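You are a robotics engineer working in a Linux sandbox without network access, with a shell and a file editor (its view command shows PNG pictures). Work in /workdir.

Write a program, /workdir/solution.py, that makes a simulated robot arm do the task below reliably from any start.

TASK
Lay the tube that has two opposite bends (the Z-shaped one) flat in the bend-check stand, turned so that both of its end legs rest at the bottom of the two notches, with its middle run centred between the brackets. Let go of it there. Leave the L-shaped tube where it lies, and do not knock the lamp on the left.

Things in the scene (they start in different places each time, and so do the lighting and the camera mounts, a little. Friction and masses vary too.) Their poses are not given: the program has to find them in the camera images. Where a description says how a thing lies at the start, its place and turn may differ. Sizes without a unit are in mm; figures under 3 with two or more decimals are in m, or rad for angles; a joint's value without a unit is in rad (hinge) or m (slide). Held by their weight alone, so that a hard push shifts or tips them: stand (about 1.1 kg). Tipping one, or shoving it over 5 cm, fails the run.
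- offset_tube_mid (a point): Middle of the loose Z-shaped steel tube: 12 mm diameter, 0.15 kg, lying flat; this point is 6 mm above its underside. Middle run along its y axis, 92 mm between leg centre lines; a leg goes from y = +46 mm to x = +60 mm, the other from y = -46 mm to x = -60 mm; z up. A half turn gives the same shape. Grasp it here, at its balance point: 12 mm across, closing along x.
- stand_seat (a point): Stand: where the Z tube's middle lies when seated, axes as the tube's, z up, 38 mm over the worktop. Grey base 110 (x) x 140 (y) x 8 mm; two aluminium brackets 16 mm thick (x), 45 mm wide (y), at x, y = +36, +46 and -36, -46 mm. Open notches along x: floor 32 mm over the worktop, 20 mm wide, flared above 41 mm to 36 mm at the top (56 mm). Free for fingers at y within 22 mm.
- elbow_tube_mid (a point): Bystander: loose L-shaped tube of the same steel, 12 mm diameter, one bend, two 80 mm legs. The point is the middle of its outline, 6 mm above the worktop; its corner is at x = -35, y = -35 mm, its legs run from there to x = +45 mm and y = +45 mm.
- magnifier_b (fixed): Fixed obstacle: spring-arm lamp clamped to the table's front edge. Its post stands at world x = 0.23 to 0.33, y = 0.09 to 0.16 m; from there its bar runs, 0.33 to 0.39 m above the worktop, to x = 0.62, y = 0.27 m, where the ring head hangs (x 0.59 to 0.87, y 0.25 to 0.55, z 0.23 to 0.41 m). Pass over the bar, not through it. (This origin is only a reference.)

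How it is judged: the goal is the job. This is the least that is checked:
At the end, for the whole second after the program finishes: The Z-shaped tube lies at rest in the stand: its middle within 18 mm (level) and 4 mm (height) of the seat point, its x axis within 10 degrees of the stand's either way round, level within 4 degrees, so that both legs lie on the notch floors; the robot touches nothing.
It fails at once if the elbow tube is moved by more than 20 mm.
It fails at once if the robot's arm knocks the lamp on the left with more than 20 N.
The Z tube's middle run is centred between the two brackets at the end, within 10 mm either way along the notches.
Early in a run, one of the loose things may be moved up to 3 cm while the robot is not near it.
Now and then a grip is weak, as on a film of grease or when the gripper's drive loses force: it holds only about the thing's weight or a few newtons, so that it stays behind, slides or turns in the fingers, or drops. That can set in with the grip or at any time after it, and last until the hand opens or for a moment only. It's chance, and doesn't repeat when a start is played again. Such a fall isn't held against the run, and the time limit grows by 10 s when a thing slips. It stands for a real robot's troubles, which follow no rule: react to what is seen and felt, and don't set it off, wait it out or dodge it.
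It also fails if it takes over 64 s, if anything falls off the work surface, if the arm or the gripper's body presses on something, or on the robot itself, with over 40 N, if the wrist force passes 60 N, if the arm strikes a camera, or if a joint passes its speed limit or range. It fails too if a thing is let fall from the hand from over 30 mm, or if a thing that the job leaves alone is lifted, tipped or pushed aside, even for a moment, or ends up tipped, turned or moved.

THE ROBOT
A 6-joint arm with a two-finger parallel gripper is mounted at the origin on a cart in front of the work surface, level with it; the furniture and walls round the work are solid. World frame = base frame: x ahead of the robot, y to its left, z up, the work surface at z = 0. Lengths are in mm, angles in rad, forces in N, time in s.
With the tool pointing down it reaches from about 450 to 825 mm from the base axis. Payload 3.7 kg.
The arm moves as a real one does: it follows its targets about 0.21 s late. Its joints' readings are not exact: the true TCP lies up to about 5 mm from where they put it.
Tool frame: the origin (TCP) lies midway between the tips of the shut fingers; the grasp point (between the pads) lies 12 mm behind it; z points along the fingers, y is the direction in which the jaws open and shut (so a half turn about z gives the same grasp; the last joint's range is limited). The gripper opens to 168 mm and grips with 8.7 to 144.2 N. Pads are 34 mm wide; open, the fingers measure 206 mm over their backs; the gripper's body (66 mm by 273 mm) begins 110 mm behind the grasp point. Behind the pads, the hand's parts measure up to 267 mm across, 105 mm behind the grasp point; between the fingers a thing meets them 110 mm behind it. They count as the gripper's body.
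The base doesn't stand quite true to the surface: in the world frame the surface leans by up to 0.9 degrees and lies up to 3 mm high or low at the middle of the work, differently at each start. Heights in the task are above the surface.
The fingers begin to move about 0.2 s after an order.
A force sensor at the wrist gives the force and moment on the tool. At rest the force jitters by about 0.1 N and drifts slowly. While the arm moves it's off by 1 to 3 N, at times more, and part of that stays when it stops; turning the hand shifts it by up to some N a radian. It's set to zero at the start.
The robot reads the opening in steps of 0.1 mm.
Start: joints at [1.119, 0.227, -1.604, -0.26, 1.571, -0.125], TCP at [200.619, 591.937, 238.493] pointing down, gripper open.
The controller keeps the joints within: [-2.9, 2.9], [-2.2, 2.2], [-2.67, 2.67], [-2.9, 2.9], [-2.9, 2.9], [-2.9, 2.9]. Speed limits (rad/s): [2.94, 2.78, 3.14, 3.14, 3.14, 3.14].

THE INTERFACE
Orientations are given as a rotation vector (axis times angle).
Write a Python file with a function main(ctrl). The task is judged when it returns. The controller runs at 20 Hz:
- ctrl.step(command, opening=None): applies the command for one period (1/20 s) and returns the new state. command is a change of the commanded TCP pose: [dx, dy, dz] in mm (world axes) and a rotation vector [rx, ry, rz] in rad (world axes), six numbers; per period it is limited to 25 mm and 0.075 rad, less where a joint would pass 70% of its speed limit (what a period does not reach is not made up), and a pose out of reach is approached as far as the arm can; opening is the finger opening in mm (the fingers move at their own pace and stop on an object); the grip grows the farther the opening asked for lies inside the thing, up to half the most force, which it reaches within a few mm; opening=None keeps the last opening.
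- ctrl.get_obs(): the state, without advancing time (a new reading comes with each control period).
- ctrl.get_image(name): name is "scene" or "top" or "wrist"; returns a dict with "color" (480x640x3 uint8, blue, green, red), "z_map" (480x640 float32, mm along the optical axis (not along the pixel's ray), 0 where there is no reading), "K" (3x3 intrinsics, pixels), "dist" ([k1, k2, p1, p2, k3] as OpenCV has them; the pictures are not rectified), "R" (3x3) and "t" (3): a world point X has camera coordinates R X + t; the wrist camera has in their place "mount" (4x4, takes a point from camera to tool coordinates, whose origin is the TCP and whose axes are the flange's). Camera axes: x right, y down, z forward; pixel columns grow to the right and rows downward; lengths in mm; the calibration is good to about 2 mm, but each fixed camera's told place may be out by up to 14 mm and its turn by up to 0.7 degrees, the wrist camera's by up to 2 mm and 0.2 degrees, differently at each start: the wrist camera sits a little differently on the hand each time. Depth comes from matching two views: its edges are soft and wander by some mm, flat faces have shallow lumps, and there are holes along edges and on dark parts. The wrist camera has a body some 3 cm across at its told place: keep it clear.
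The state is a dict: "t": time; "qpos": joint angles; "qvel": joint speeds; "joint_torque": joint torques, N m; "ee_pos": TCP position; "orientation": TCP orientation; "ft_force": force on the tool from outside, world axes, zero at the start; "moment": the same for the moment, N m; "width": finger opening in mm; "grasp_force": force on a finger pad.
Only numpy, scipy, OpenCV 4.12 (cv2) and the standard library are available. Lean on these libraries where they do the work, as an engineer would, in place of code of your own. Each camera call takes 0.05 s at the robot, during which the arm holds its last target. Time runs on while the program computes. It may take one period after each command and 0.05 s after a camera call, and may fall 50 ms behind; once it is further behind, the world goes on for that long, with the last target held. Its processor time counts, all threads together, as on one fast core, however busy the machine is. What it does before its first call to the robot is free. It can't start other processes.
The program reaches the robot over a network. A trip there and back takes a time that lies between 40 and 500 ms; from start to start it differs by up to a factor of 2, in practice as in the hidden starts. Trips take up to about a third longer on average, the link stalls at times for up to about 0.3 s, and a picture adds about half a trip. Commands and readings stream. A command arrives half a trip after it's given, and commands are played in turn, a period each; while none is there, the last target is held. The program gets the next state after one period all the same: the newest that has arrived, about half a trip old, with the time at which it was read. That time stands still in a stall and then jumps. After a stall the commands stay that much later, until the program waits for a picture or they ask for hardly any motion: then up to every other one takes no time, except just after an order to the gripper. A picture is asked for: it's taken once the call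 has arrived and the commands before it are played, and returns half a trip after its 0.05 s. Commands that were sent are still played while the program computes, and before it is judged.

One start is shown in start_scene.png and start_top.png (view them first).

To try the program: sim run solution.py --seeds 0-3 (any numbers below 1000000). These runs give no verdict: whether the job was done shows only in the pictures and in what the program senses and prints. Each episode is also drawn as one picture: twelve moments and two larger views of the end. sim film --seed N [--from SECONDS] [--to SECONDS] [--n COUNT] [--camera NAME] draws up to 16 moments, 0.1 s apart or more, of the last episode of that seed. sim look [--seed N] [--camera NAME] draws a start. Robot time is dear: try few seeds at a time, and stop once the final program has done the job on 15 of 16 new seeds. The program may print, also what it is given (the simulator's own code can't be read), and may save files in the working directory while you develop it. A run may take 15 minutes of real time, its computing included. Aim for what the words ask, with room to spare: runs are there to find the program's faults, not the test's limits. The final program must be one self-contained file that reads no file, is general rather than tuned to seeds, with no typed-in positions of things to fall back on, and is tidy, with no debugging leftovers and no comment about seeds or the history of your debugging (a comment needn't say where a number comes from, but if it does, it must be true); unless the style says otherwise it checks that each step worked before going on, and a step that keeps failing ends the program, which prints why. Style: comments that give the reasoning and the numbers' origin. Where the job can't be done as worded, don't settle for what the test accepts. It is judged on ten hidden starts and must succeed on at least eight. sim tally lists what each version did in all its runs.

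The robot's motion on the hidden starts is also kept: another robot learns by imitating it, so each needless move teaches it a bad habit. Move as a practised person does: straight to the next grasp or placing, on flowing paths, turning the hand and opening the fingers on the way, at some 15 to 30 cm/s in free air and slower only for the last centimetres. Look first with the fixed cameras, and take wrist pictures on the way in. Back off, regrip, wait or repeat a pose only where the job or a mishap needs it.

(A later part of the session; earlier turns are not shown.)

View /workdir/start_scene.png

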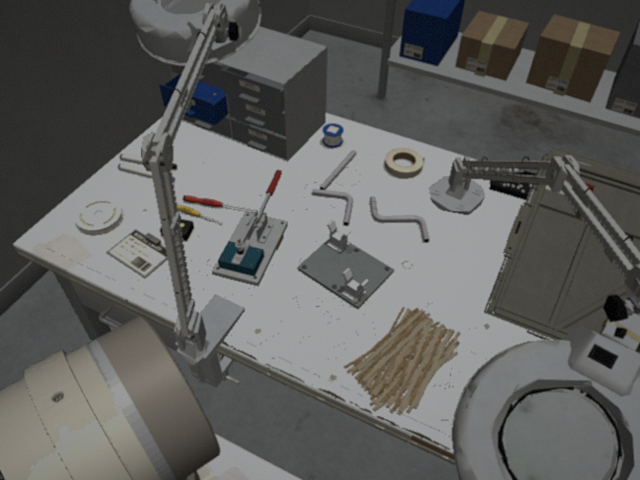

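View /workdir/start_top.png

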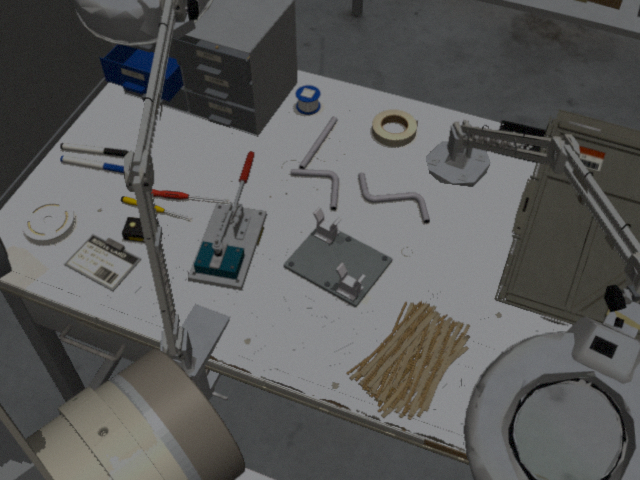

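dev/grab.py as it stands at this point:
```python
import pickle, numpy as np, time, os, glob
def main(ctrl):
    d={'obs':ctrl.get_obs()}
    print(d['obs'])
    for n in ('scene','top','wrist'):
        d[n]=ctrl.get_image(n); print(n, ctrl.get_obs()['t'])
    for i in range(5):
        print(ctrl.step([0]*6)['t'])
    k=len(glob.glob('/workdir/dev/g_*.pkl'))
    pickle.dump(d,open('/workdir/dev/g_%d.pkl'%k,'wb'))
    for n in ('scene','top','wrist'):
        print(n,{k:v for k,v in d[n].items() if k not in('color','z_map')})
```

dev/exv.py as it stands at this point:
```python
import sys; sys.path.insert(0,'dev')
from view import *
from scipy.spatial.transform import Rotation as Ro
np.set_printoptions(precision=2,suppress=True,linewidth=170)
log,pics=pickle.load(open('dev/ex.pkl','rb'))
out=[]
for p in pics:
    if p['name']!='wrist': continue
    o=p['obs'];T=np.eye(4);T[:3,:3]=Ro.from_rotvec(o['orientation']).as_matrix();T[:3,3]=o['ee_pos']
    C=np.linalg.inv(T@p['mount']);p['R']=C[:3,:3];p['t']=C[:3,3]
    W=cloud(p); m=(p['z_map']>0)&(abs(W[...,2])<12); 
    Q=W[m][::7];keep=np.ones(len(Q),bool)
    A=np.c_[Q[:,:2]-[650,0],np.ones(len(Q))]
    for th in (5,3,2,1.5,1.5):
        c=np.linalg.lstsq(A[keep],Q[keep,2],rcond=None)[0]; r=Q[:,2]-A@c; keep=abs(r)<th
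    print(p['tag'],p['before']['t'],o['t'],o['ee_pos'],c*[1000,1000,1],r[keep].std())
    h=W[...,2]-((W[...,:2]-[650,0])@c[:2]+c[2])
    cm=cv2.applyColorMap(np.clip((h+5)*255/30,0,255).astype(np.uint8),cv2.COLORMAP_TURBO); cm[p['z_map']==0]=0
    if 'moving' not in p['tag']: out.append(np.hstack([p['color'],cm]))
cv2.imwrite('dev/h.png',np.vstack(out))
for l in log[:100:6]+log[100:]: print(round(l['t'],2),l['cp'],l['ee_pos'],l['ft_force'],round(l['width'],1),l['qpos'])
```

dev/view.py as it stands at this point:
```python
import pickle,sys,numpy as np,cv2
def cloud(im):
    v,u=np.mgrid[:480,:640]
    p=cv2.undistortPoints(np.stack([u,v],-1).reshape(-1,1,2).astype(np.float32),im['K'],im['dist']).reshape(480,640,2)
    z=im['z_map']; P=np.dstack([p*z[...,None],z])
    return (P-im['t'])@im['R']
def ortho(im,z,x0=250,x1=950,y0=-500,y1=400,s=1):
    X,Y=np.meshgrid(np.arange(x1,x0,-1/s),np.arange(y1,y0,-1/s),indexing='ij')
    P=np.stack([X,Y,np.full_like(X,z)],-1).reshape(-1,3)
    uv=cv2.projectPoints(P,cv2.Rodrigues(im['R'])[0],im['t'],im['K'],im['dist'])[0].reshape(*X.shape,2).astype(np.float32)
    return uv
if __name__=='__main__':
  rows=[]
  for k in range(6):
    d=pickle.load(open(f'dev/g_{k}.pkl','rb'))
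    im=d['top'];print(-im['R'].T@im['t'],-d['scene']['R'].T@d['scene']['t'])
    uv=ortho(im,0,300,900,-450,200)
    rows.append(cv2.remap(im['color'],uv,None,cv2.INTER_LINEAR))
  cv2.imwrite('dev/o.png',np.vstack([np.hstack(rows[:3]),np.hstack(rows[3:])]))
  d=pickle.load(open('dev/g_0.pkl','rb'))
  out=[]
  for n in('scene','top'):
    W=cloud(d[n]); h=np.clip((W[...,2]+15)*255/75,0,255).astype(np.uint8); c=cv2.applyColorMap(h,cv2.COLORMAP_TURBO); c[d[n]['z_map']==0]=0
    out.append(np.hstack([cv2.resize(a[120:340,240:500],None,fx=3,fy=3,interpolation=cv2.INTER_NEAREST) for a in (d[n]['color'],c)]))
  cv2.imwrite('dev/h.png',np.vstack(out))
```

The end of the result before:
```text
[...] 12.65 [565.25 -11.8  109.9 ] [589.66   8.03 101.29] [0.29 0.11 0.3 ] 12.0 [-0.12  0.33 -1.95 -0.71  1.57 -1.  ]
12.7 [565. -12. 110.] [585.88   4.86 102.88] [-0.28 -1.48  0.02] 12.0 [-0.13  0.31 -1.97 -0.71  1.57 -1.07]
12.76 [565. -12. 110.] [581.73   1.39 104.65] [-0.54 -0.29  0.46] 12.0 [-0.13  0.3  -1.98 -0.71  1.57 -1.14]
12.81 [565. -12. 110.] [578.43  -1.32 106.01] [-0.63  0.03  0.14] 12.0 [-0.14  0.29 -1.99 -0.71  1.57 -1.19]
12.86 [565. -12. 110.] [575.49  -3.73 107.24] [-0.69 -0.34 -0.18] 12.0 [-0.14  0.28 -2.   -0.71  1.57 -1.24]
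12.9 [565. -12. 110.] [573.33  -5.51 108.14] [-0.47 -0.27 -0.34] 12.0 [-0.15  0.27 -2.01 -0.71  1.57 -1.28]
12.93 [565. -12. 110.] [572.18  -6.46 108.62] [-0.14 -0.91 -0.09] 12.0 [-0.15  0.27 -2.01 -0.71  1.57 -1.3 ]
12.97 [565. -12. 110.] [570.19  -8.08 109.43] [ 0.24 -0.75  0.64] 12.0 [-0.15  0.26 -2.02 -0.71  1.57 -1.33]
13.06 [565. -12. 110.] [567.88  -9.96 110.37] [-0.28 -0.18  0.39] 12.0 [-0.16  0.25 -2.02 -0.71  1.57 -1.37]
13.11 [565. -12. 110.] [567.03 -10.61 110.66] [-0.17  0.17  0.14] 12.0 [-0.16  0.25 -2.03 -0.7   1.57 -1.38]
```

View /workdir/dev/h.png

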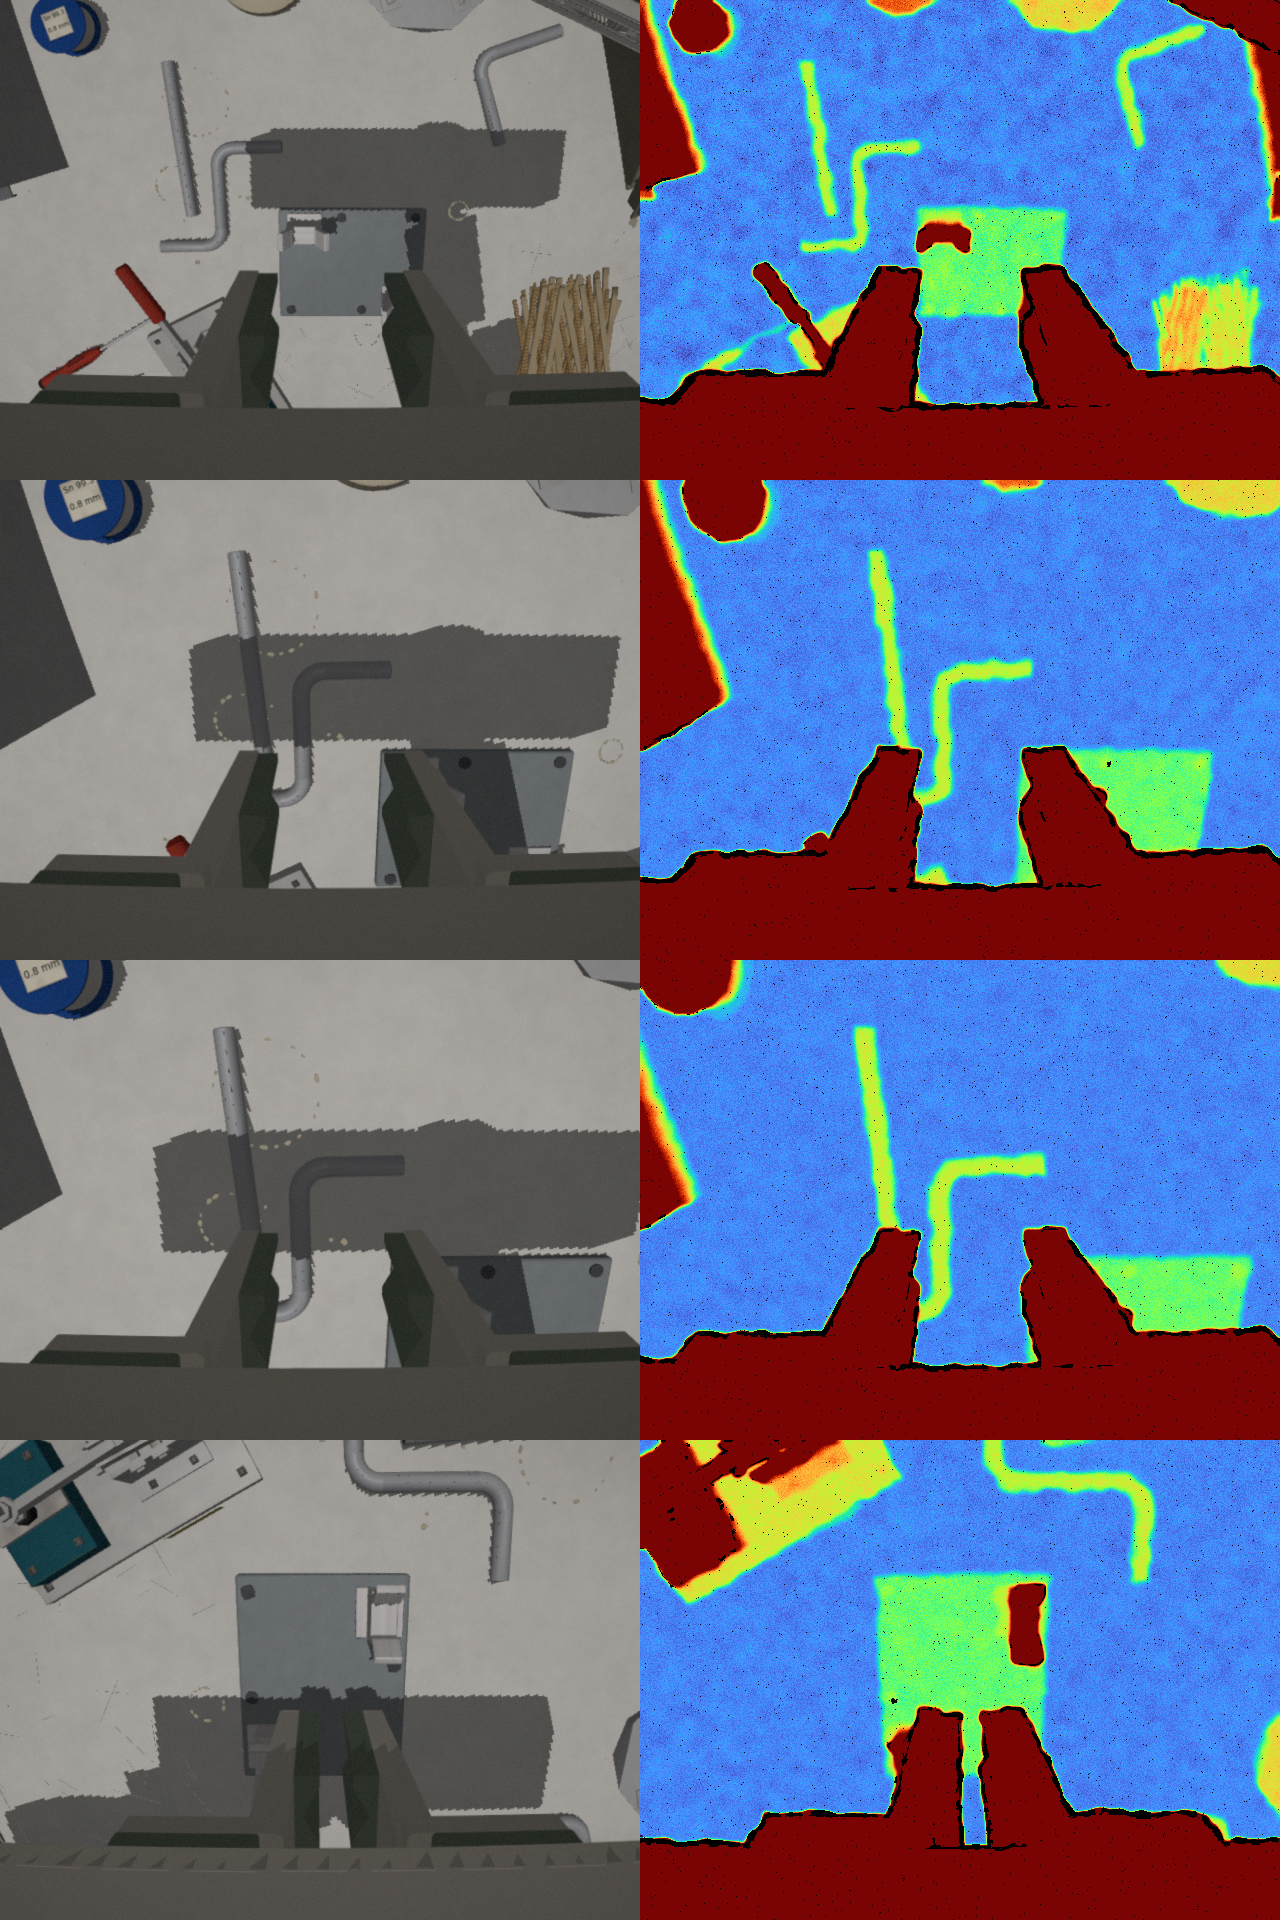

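```bash
cd /workdir; cat > dev/kin.py <<'E'
import sys; sys.path.insert(0,'dev')
from view import *
from scipy.spatial.transform import Rotation as Ro
from scipy.optimize import least_squares
np.set_printoptions(precision=2,suppress=True,linewidth=170)
log,pics=pickle.load(open('dev/ex.pkl','rb'))
Q=np.array([l['qpos'] for l in log]);P=np.array([l['ee_pos'] for l in log])
def fk(p,q):
    h,a,b,d,r0,e=p
    a2=q[:,1];a3=q[:,1]-q[:,2]
    r=r0+a*np.sin(a2)+b*np.sin(a3); z=h+a*np.cos(a2)+b*np.cos(a3)
    return np.c_[r*np.cos(q[:,0])-d*np.sin(q[:,0]),r*np.sin(q[:,0])+d*np.cos(q[:,0]),z]
s=least_squares(lambda p:(fk(p,Q)-P).ravel(),[0,400,400,80,0,0]);print(s.x,s.fun.std(),(Q[:,1]-Q[:,2]+Q[:,3]).std())
out=[]
for p in pics:
    print(p['name'],p['tag'])
    if p['name']=='wrist' or p['tag']=='high': continue
    o=p['obs'];R=Ro.from_rotvec(o['orientation']).as_matrix()
    W=cloud(p);m=p['z_map']>0;X=(W[m]-o['ee_pos'])@R;C=p['color'][m]
    k=(W[m][:,2]>90)&(W[m][:,0]>150)&(abs(X[:,1])<400)
    row=[]
    for ax in(0,1):
        im=np.full((700,700,3),255,np.uint8)
        kk=k&(abs(X[:,1-ax])<(170 if ax==0 else 170))
        u=(X[kk,ax]+350).astype(int);v=(X[kk,2]+680).astype(int);g=(u>=0)&(u<700)&(v>=0)&(v<700)
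        im[v[g],u[g]]=C[kk][g]
        for t in range(-300,301,50): cv2.line(im,(t+350,0),(t+350,700),(255,200,200));cv2.putText(im,str(t),(t+340,695),0,.35,(0,0,255))
        for t in range(0,651,50): cv2.line(im,(0,680-t),(700,680-t),(255,200,200));cv2.putText(im,str(t),(0,680-t),0,.35,(0,0,255))
        row.append(im)
    out.append(np.hstack(row+[cv2.copyMakeBorder(p['color'],0,220,0,0,0)]))
cv2.imwrite('dev/h.png',np.vstack(out))
p=[p for p in pics if p['name']=='wrist'][-1]
for p in [q for q in pics if q['name']=='wrist'][-3::2]:
  M=np.linalg.inv(p['mount']);p['R']=M[:3,:3];p['t']=M[:3,3];X=cloud(p)[p['z_map']>0]
  print('w',p['obs']['width'])
  for s in list(range(-4,20,3))+list(range(20,200,10)):
    k=(-X[:,2]>=s)&(-X[:,2]<s+3)
    if k.sum()>5: print(s,k.sum(),np.percentile(X[k,0],[2,50,98]),np.percentile(X[k,1],[1,99]),np.percentile(abs(X[k,1]),[2]))
E
python3 dev/kin.py
```

View /workdir/dev/h.png

```text
[ -2.22 333.39 326.37  77.97 230.37   0.  ] 0.43921162595840235 0.002130355272327647
scene high
wrist 250 moving
wrist 250
wrist 120 moving
wrist 120
scene 120
top 120
wrist 70
wrist stand
scene stand
w 49.931999999999995
-4 136 [-39.25  20.08  27.75] [-159.67   39.79] [24.5]
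-1 135 [-34.35  14.22  22.77] [-158.47   50.57] [23.7]
2 112 [-37.21  13.97  16.13] [-152.85   46.41] [24.05]
5 170 [-34.19  14.74  16.99] [-40.91  54.64] [23.63]
8 238 [-28.8   15.38  17.28] [-41.46  48.4 ] [24.06]
11 309 [-34.25  15.2   17.35] [-62.37  44.35] [24.04]
14 328 [-27.33  15.13  17.49] [-41.38  44.42] [24.13]
17 351 [-24.87  15.07  17.1 ] [-57.07  44.51] [24.35]
20 322 [-17.67  14.9   16.68] [-42.15  42.48] [24.32]
30 320 [-22.25  15.17  17.01] [-44.06  48.44] [24.45]
40 465 [-17.44  15.44  17.28] [-43.57  49.92] [24.34]
50 557 [-13.68  15.42  16.96] [-44.64  48.29] [24.07]
60 769 [-12.26  15.18  17.37] [-46.89  47.96] [23.77]
70 573 [-8.56 13.83 17.42] [-68.59  48.99] [26.89]
80 572 [-1.09 15.94 17.45] [-61.52  85.6 ] [31.2]
90 519 [ 5.25 16.06 17.59] [-65.04  64.53] [29.88]
100 279 [11.29 16.35 21.77] [-74.06  80.52] [21.41]
110 746 [17.88 26.23 27.15] [-73.07  75.85] [23.95]
120 1882 [24.92 27.06 27.99] [-70.81  71.27] [18.51]
130 1681 [30.65 31.76 32.6 ] [-71.92  63.67] [2.06]
140 6327 [31.45 32.39 33.32] [-65.84  57.05] [1.1]
150 6975 [31.44 32.44 33.45] [-60.09  50.99] [1.52]
w 11.972
-4 44 [-41.24  11.87  14.52] [-82.    51.71] [4.76]
-1 89 [-38.62  12.36  15.64] [-36.1   76.31] [4.83]
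2 80 [-39.81  13.63  16.33] [-53.4  117.52] [4.34]
5 130 [-36.72  14.92  16.98] [-72.71  28.81] [5.11]
8 167 [-20.15  15.29  17.29] [-34.35  27.56] [4.38]
11 204 [-24.25  15.51  17.34] [-28.18  27.53] [5.32]
14 220 [-30.51  15.53  17.42] [-65.43  27.26] [5.29]
17 227 [-36.59  15.58  17.49] [-29.3   32.25] [5.29]
20 241 [-29.28  15.77  17.85] [-25.22  30.16] [4.85]
30 343 [-16.97  15.28  18.02] [-24.38  31.57] [5.62]
40 379 [-13.75  15.48  17.84] [-26.39  36.36] [6.07]
50 472 [-15.63  15.38  16.74] [-28.74  29.25] [5.66]
60 650 [-11.74  15.42  17.17] [-24.08  28.24] [5.26]
70 484 [-7.97 15.89 17.37] [-30.06  56.77] [10.81]
80 419 [-0.71 15.91 16.98] [-60.01  40.7 ] [13.12]
90 383 [ 4.47 16.48 17.51] [-61.49  73.09] [12.44]
100 210 [10.5  18.39 22.2 ] [-72.91  82.7 ] [5.69]
110 774 [18.09 26.45 27.58] [-56.9   61.34] [12.5]
120 2002 [25.08 27.04 27.9 ] [-57.44  56.36] [16.38]
130 1608 [30.53 31.75 32.58] [-72.09  63.02] [2.22]
140 6344 [31.45 32.39 33.33] [-66.2   57.04] [1.18]
150 7001 [31.47 32.46 33.38] [-60.26  51.39] [1.25]
```

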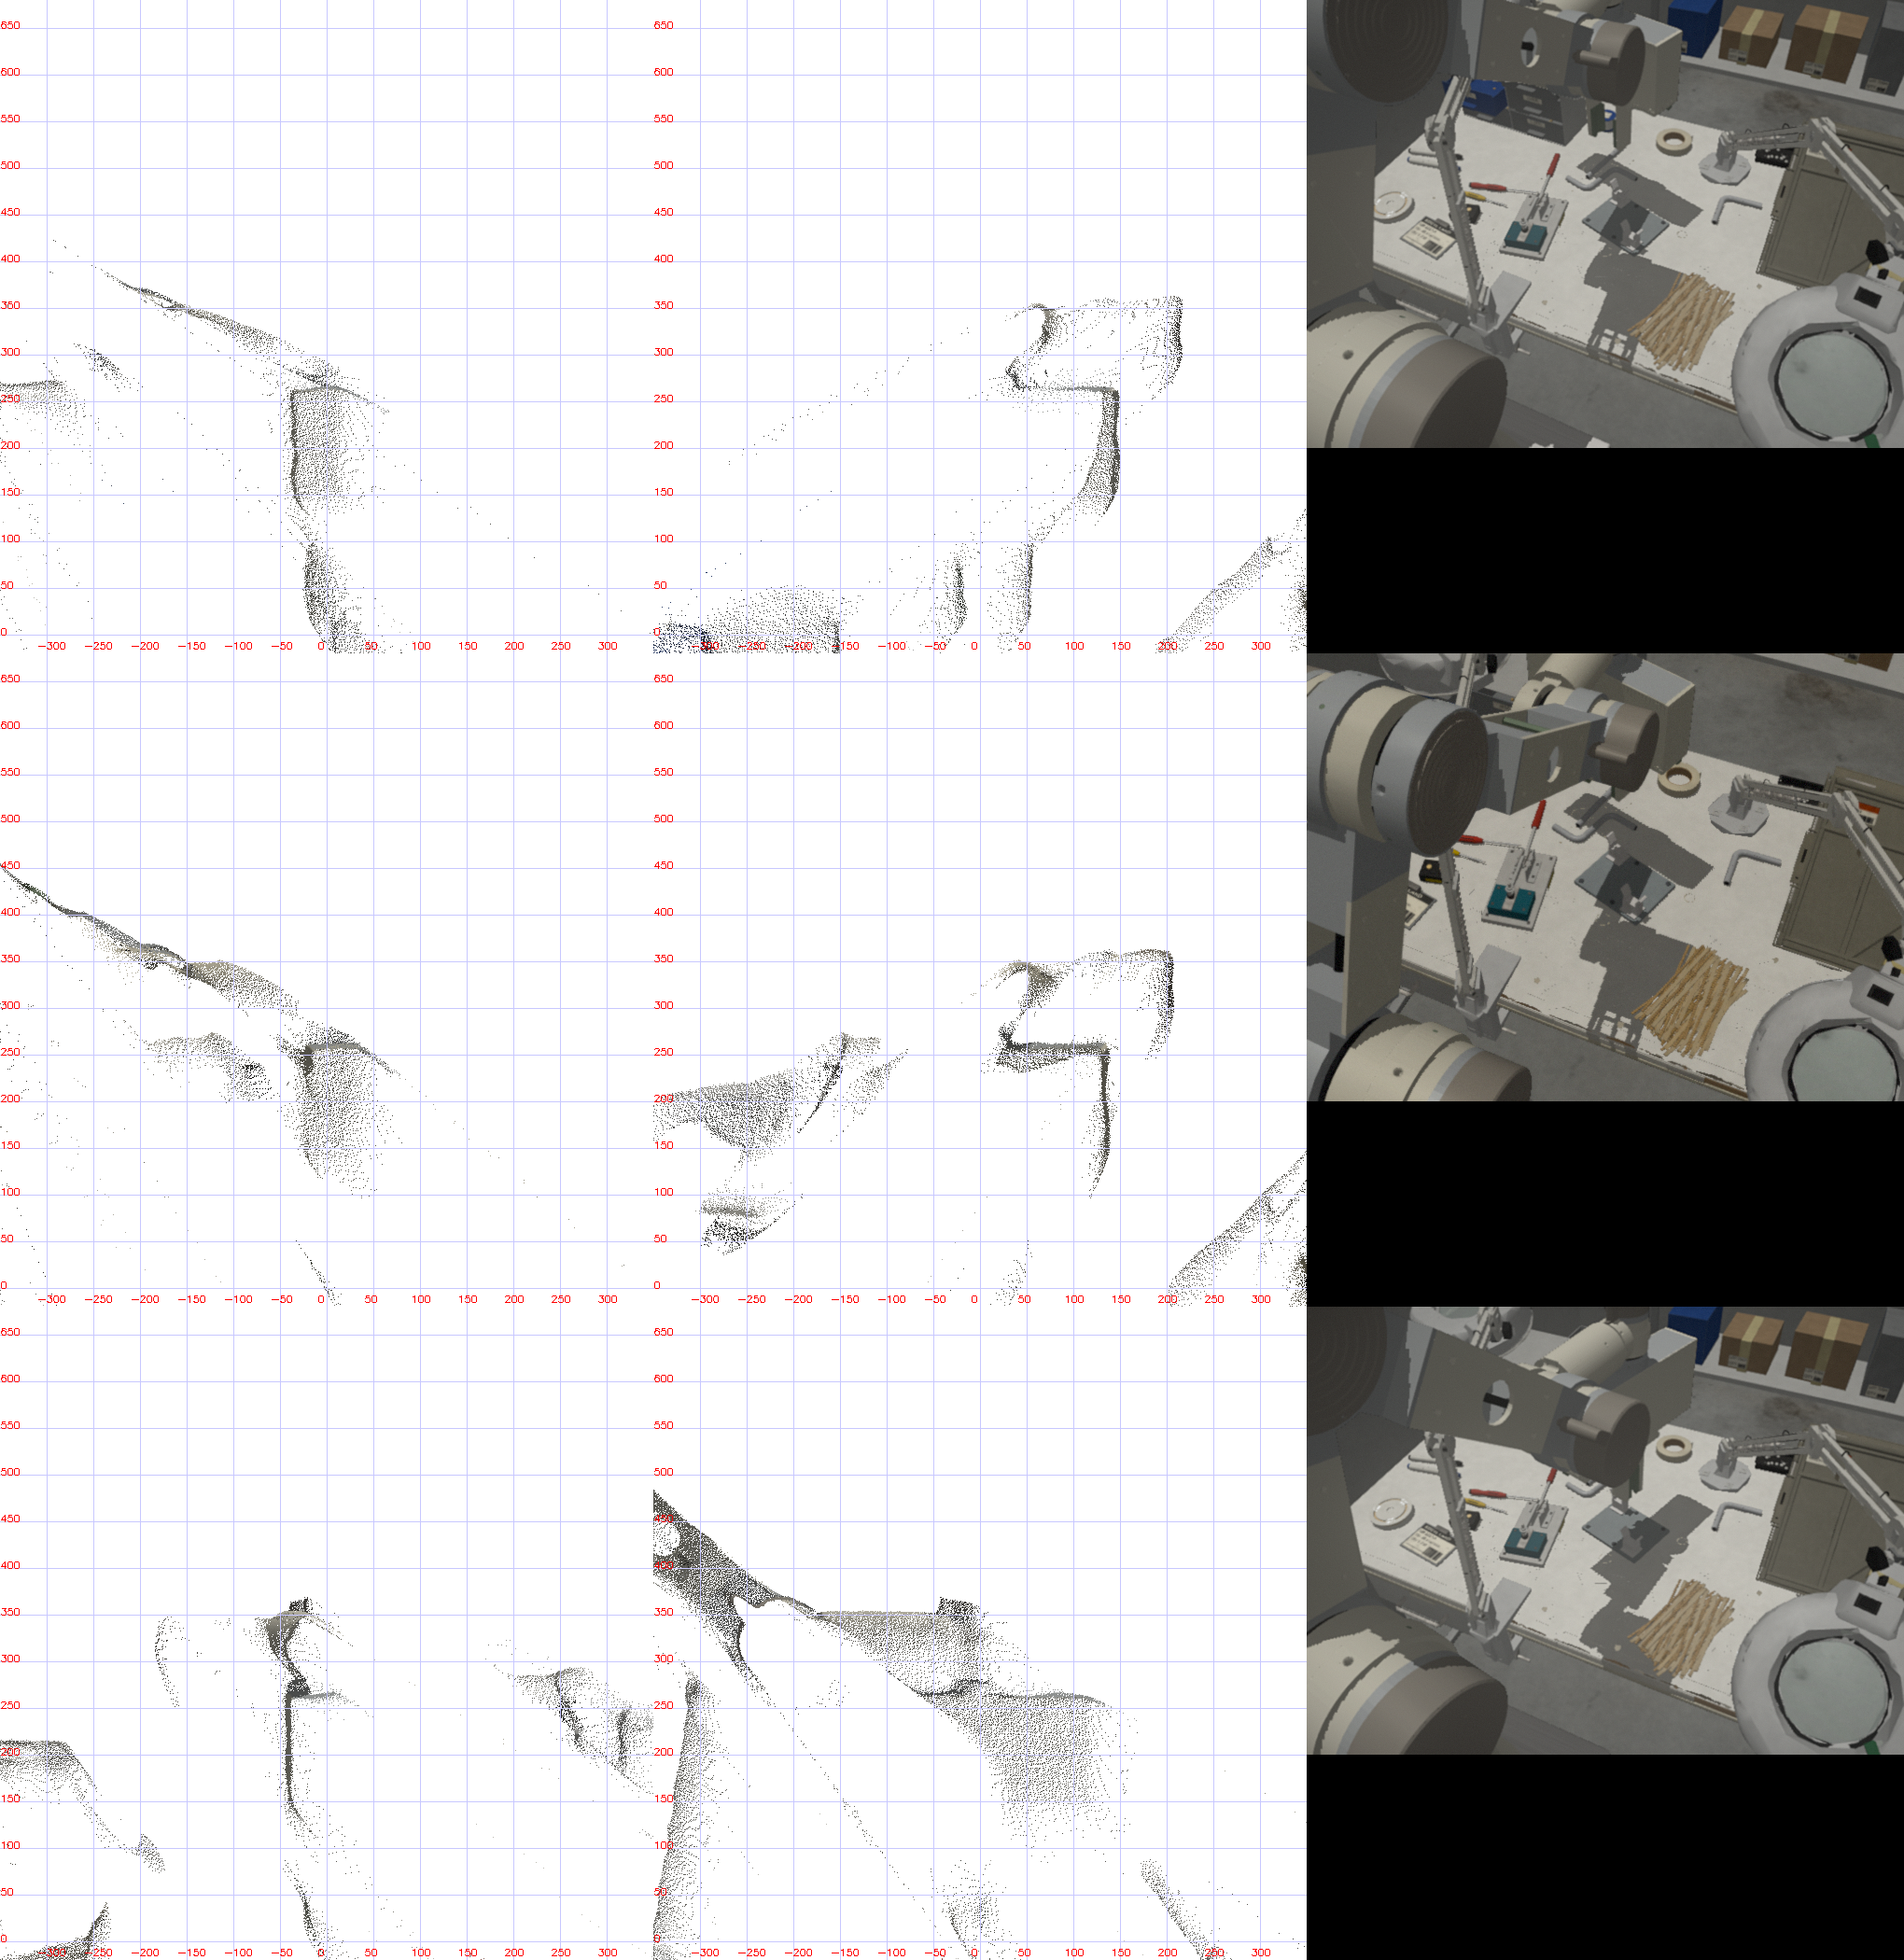

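```bash
cd /workdir; cat > dev/kin2.py <<'E'
import sys; sys.path.insert(0,'dev')
from view import *
log,pics=pickle.load(open('dev/ex.pkl','rb'))
g=pickle.load(open('dev/g_0.pkl','rb'))
out=[]
for p in pics:
    if p['name']=='wrist' or p['tag']=='high': continue
    q=p['obs']['qpos'];W=cloud(p)
    z=p['z_map']; rng=cv2.morphologyEx(z,cv2.MORPH_GRADIENT,np.ones((3,3)))
    m=(z>0)&(z<g[p['name']]['z_map']-30)&(rng<14)&(W[...,2]>60)
    c,s=np.cos(q[0]),np.sin(q[0]);X=W[m]@np.array([[c,-s,0],[s,c,0],[0,0,1]]);C=p['color'][m]
    el=np.array([333*np.sin(q[1]),310+333*np.cos(q[1])]);j4=el+326*np.array([np.sin(q[1]-q[2]),np.cos(q[1]-q[2])])
    row=[]
    for ax,off in((1,350),(2,750)):
        im=np.full((700,900,3),255,np.uint8)
        u=(X[:,0]+100).astype(int);v=(off-X[:,ax]).astype(int);k=(u>=0)&(u<900)&(v>=0)&(v<700);im[v[k],u[k]]=C[k]
        for t in range(-100,801,50): cv2.line(im,(t+100,0),(t+100,700),(255,200,200));cv2.putText(im,str(t),(t+90,695),0,.35,(0,0,255))
        for t in range(-350,751,50): cv2.line(im,(0,off-t),(900,off-t),(255,200,200));cv2.putText(im,str(t),(0,off-t),0,.35,(0,0,255))
        for a in ([0,310],el,j4,j4+[230,0]): cv2.circle(im,(int(a[0]+100),int(off-(a[1] if ax==2 else 0))),5,(0,0,255),-1)
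        row.append(im)
    out.append(np.hstack(row))
cv2.imwrite('dev/h.png',np.vstack(out))
E
python3 dev/kin2.py
```

View /workdir/dev/h.png

```bash
cd /workdir; sim run dev/grab.py --seeds 8,13,18,20,22,23 | grep -E "^seed.*ran|rror"; ls dev
```

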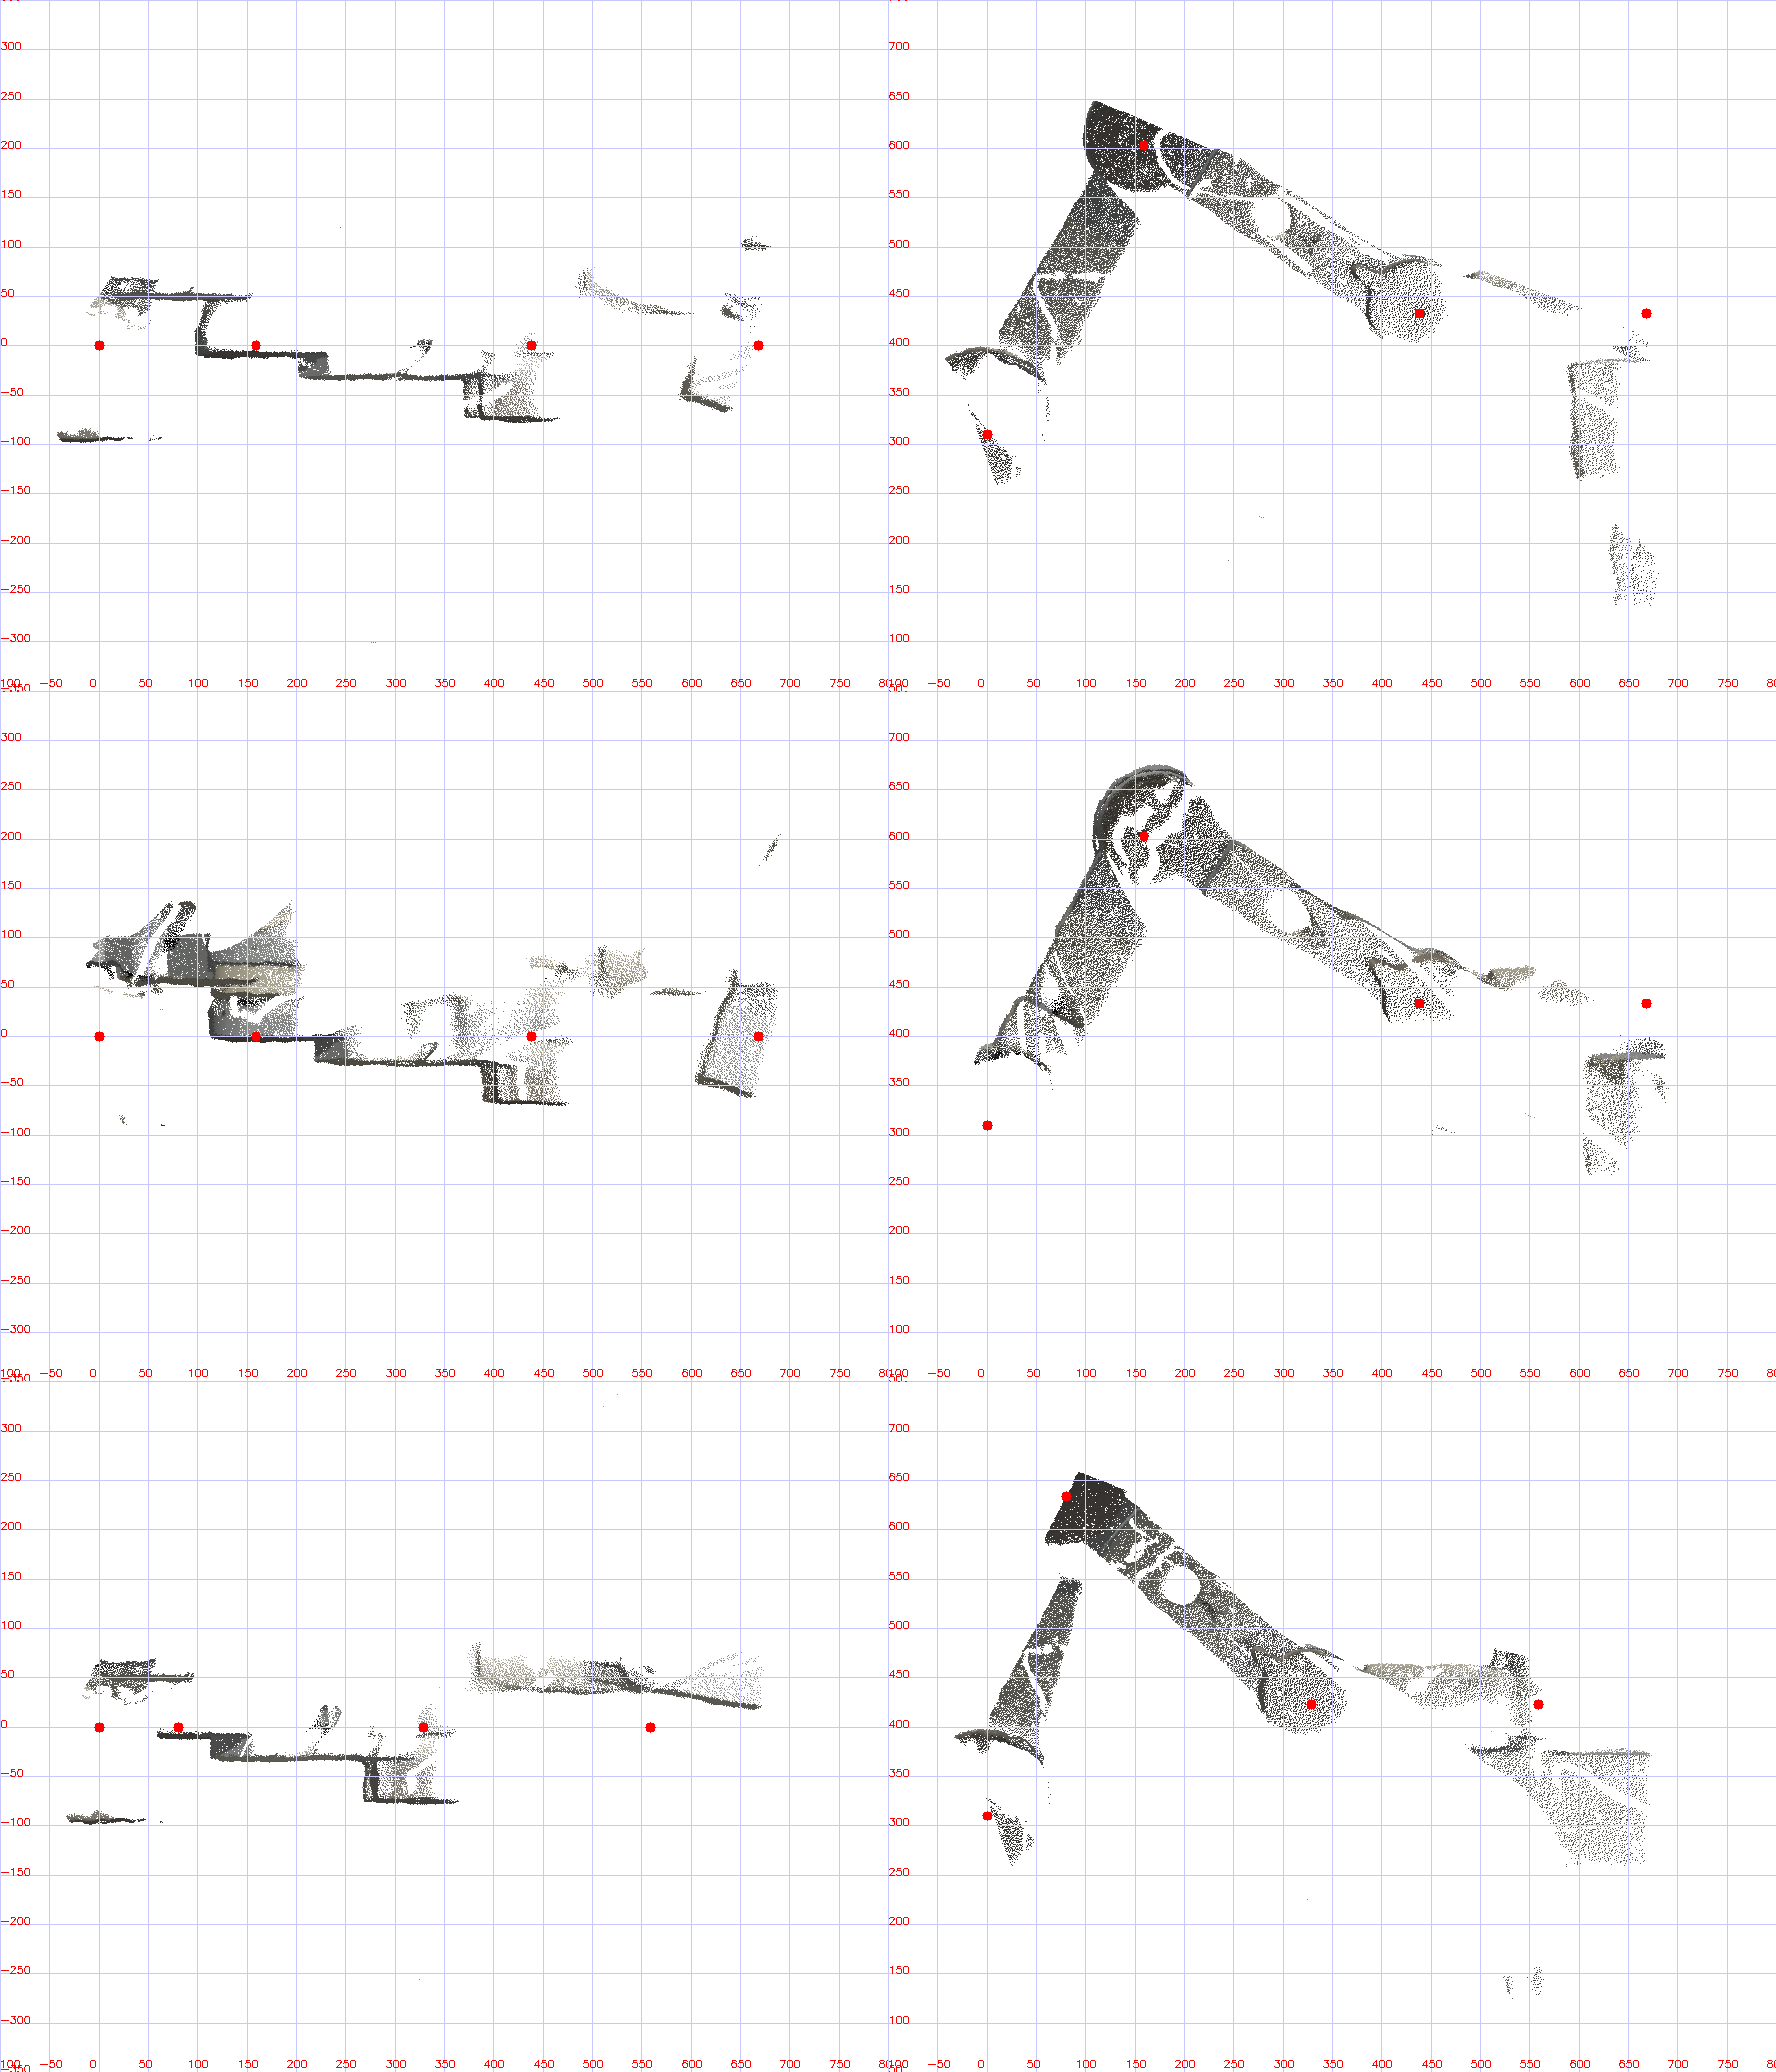

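```text
seed 8: ran (2.7 s)
seed 13: ran (2.4 s)
seed 18: ran (2.61 s)
seed 20: ran (2.77 s)
seed 22: ran (2.48 s)
seed 23: ran (2.64 s)
ex.pkl
explore.py
exv.py
g_0.pkl
g_1.pkl
g_10.pkl
g_11.pkl
g_2.pkl
g_3.pkl
g_4.pkl
g_5.pkl
g_6.pkl
g_7.pkl
g_8.pkl
g_9.pkl
grab.py
h.png
hm.py
kin.py
kin2.py
o.png
view.py
```

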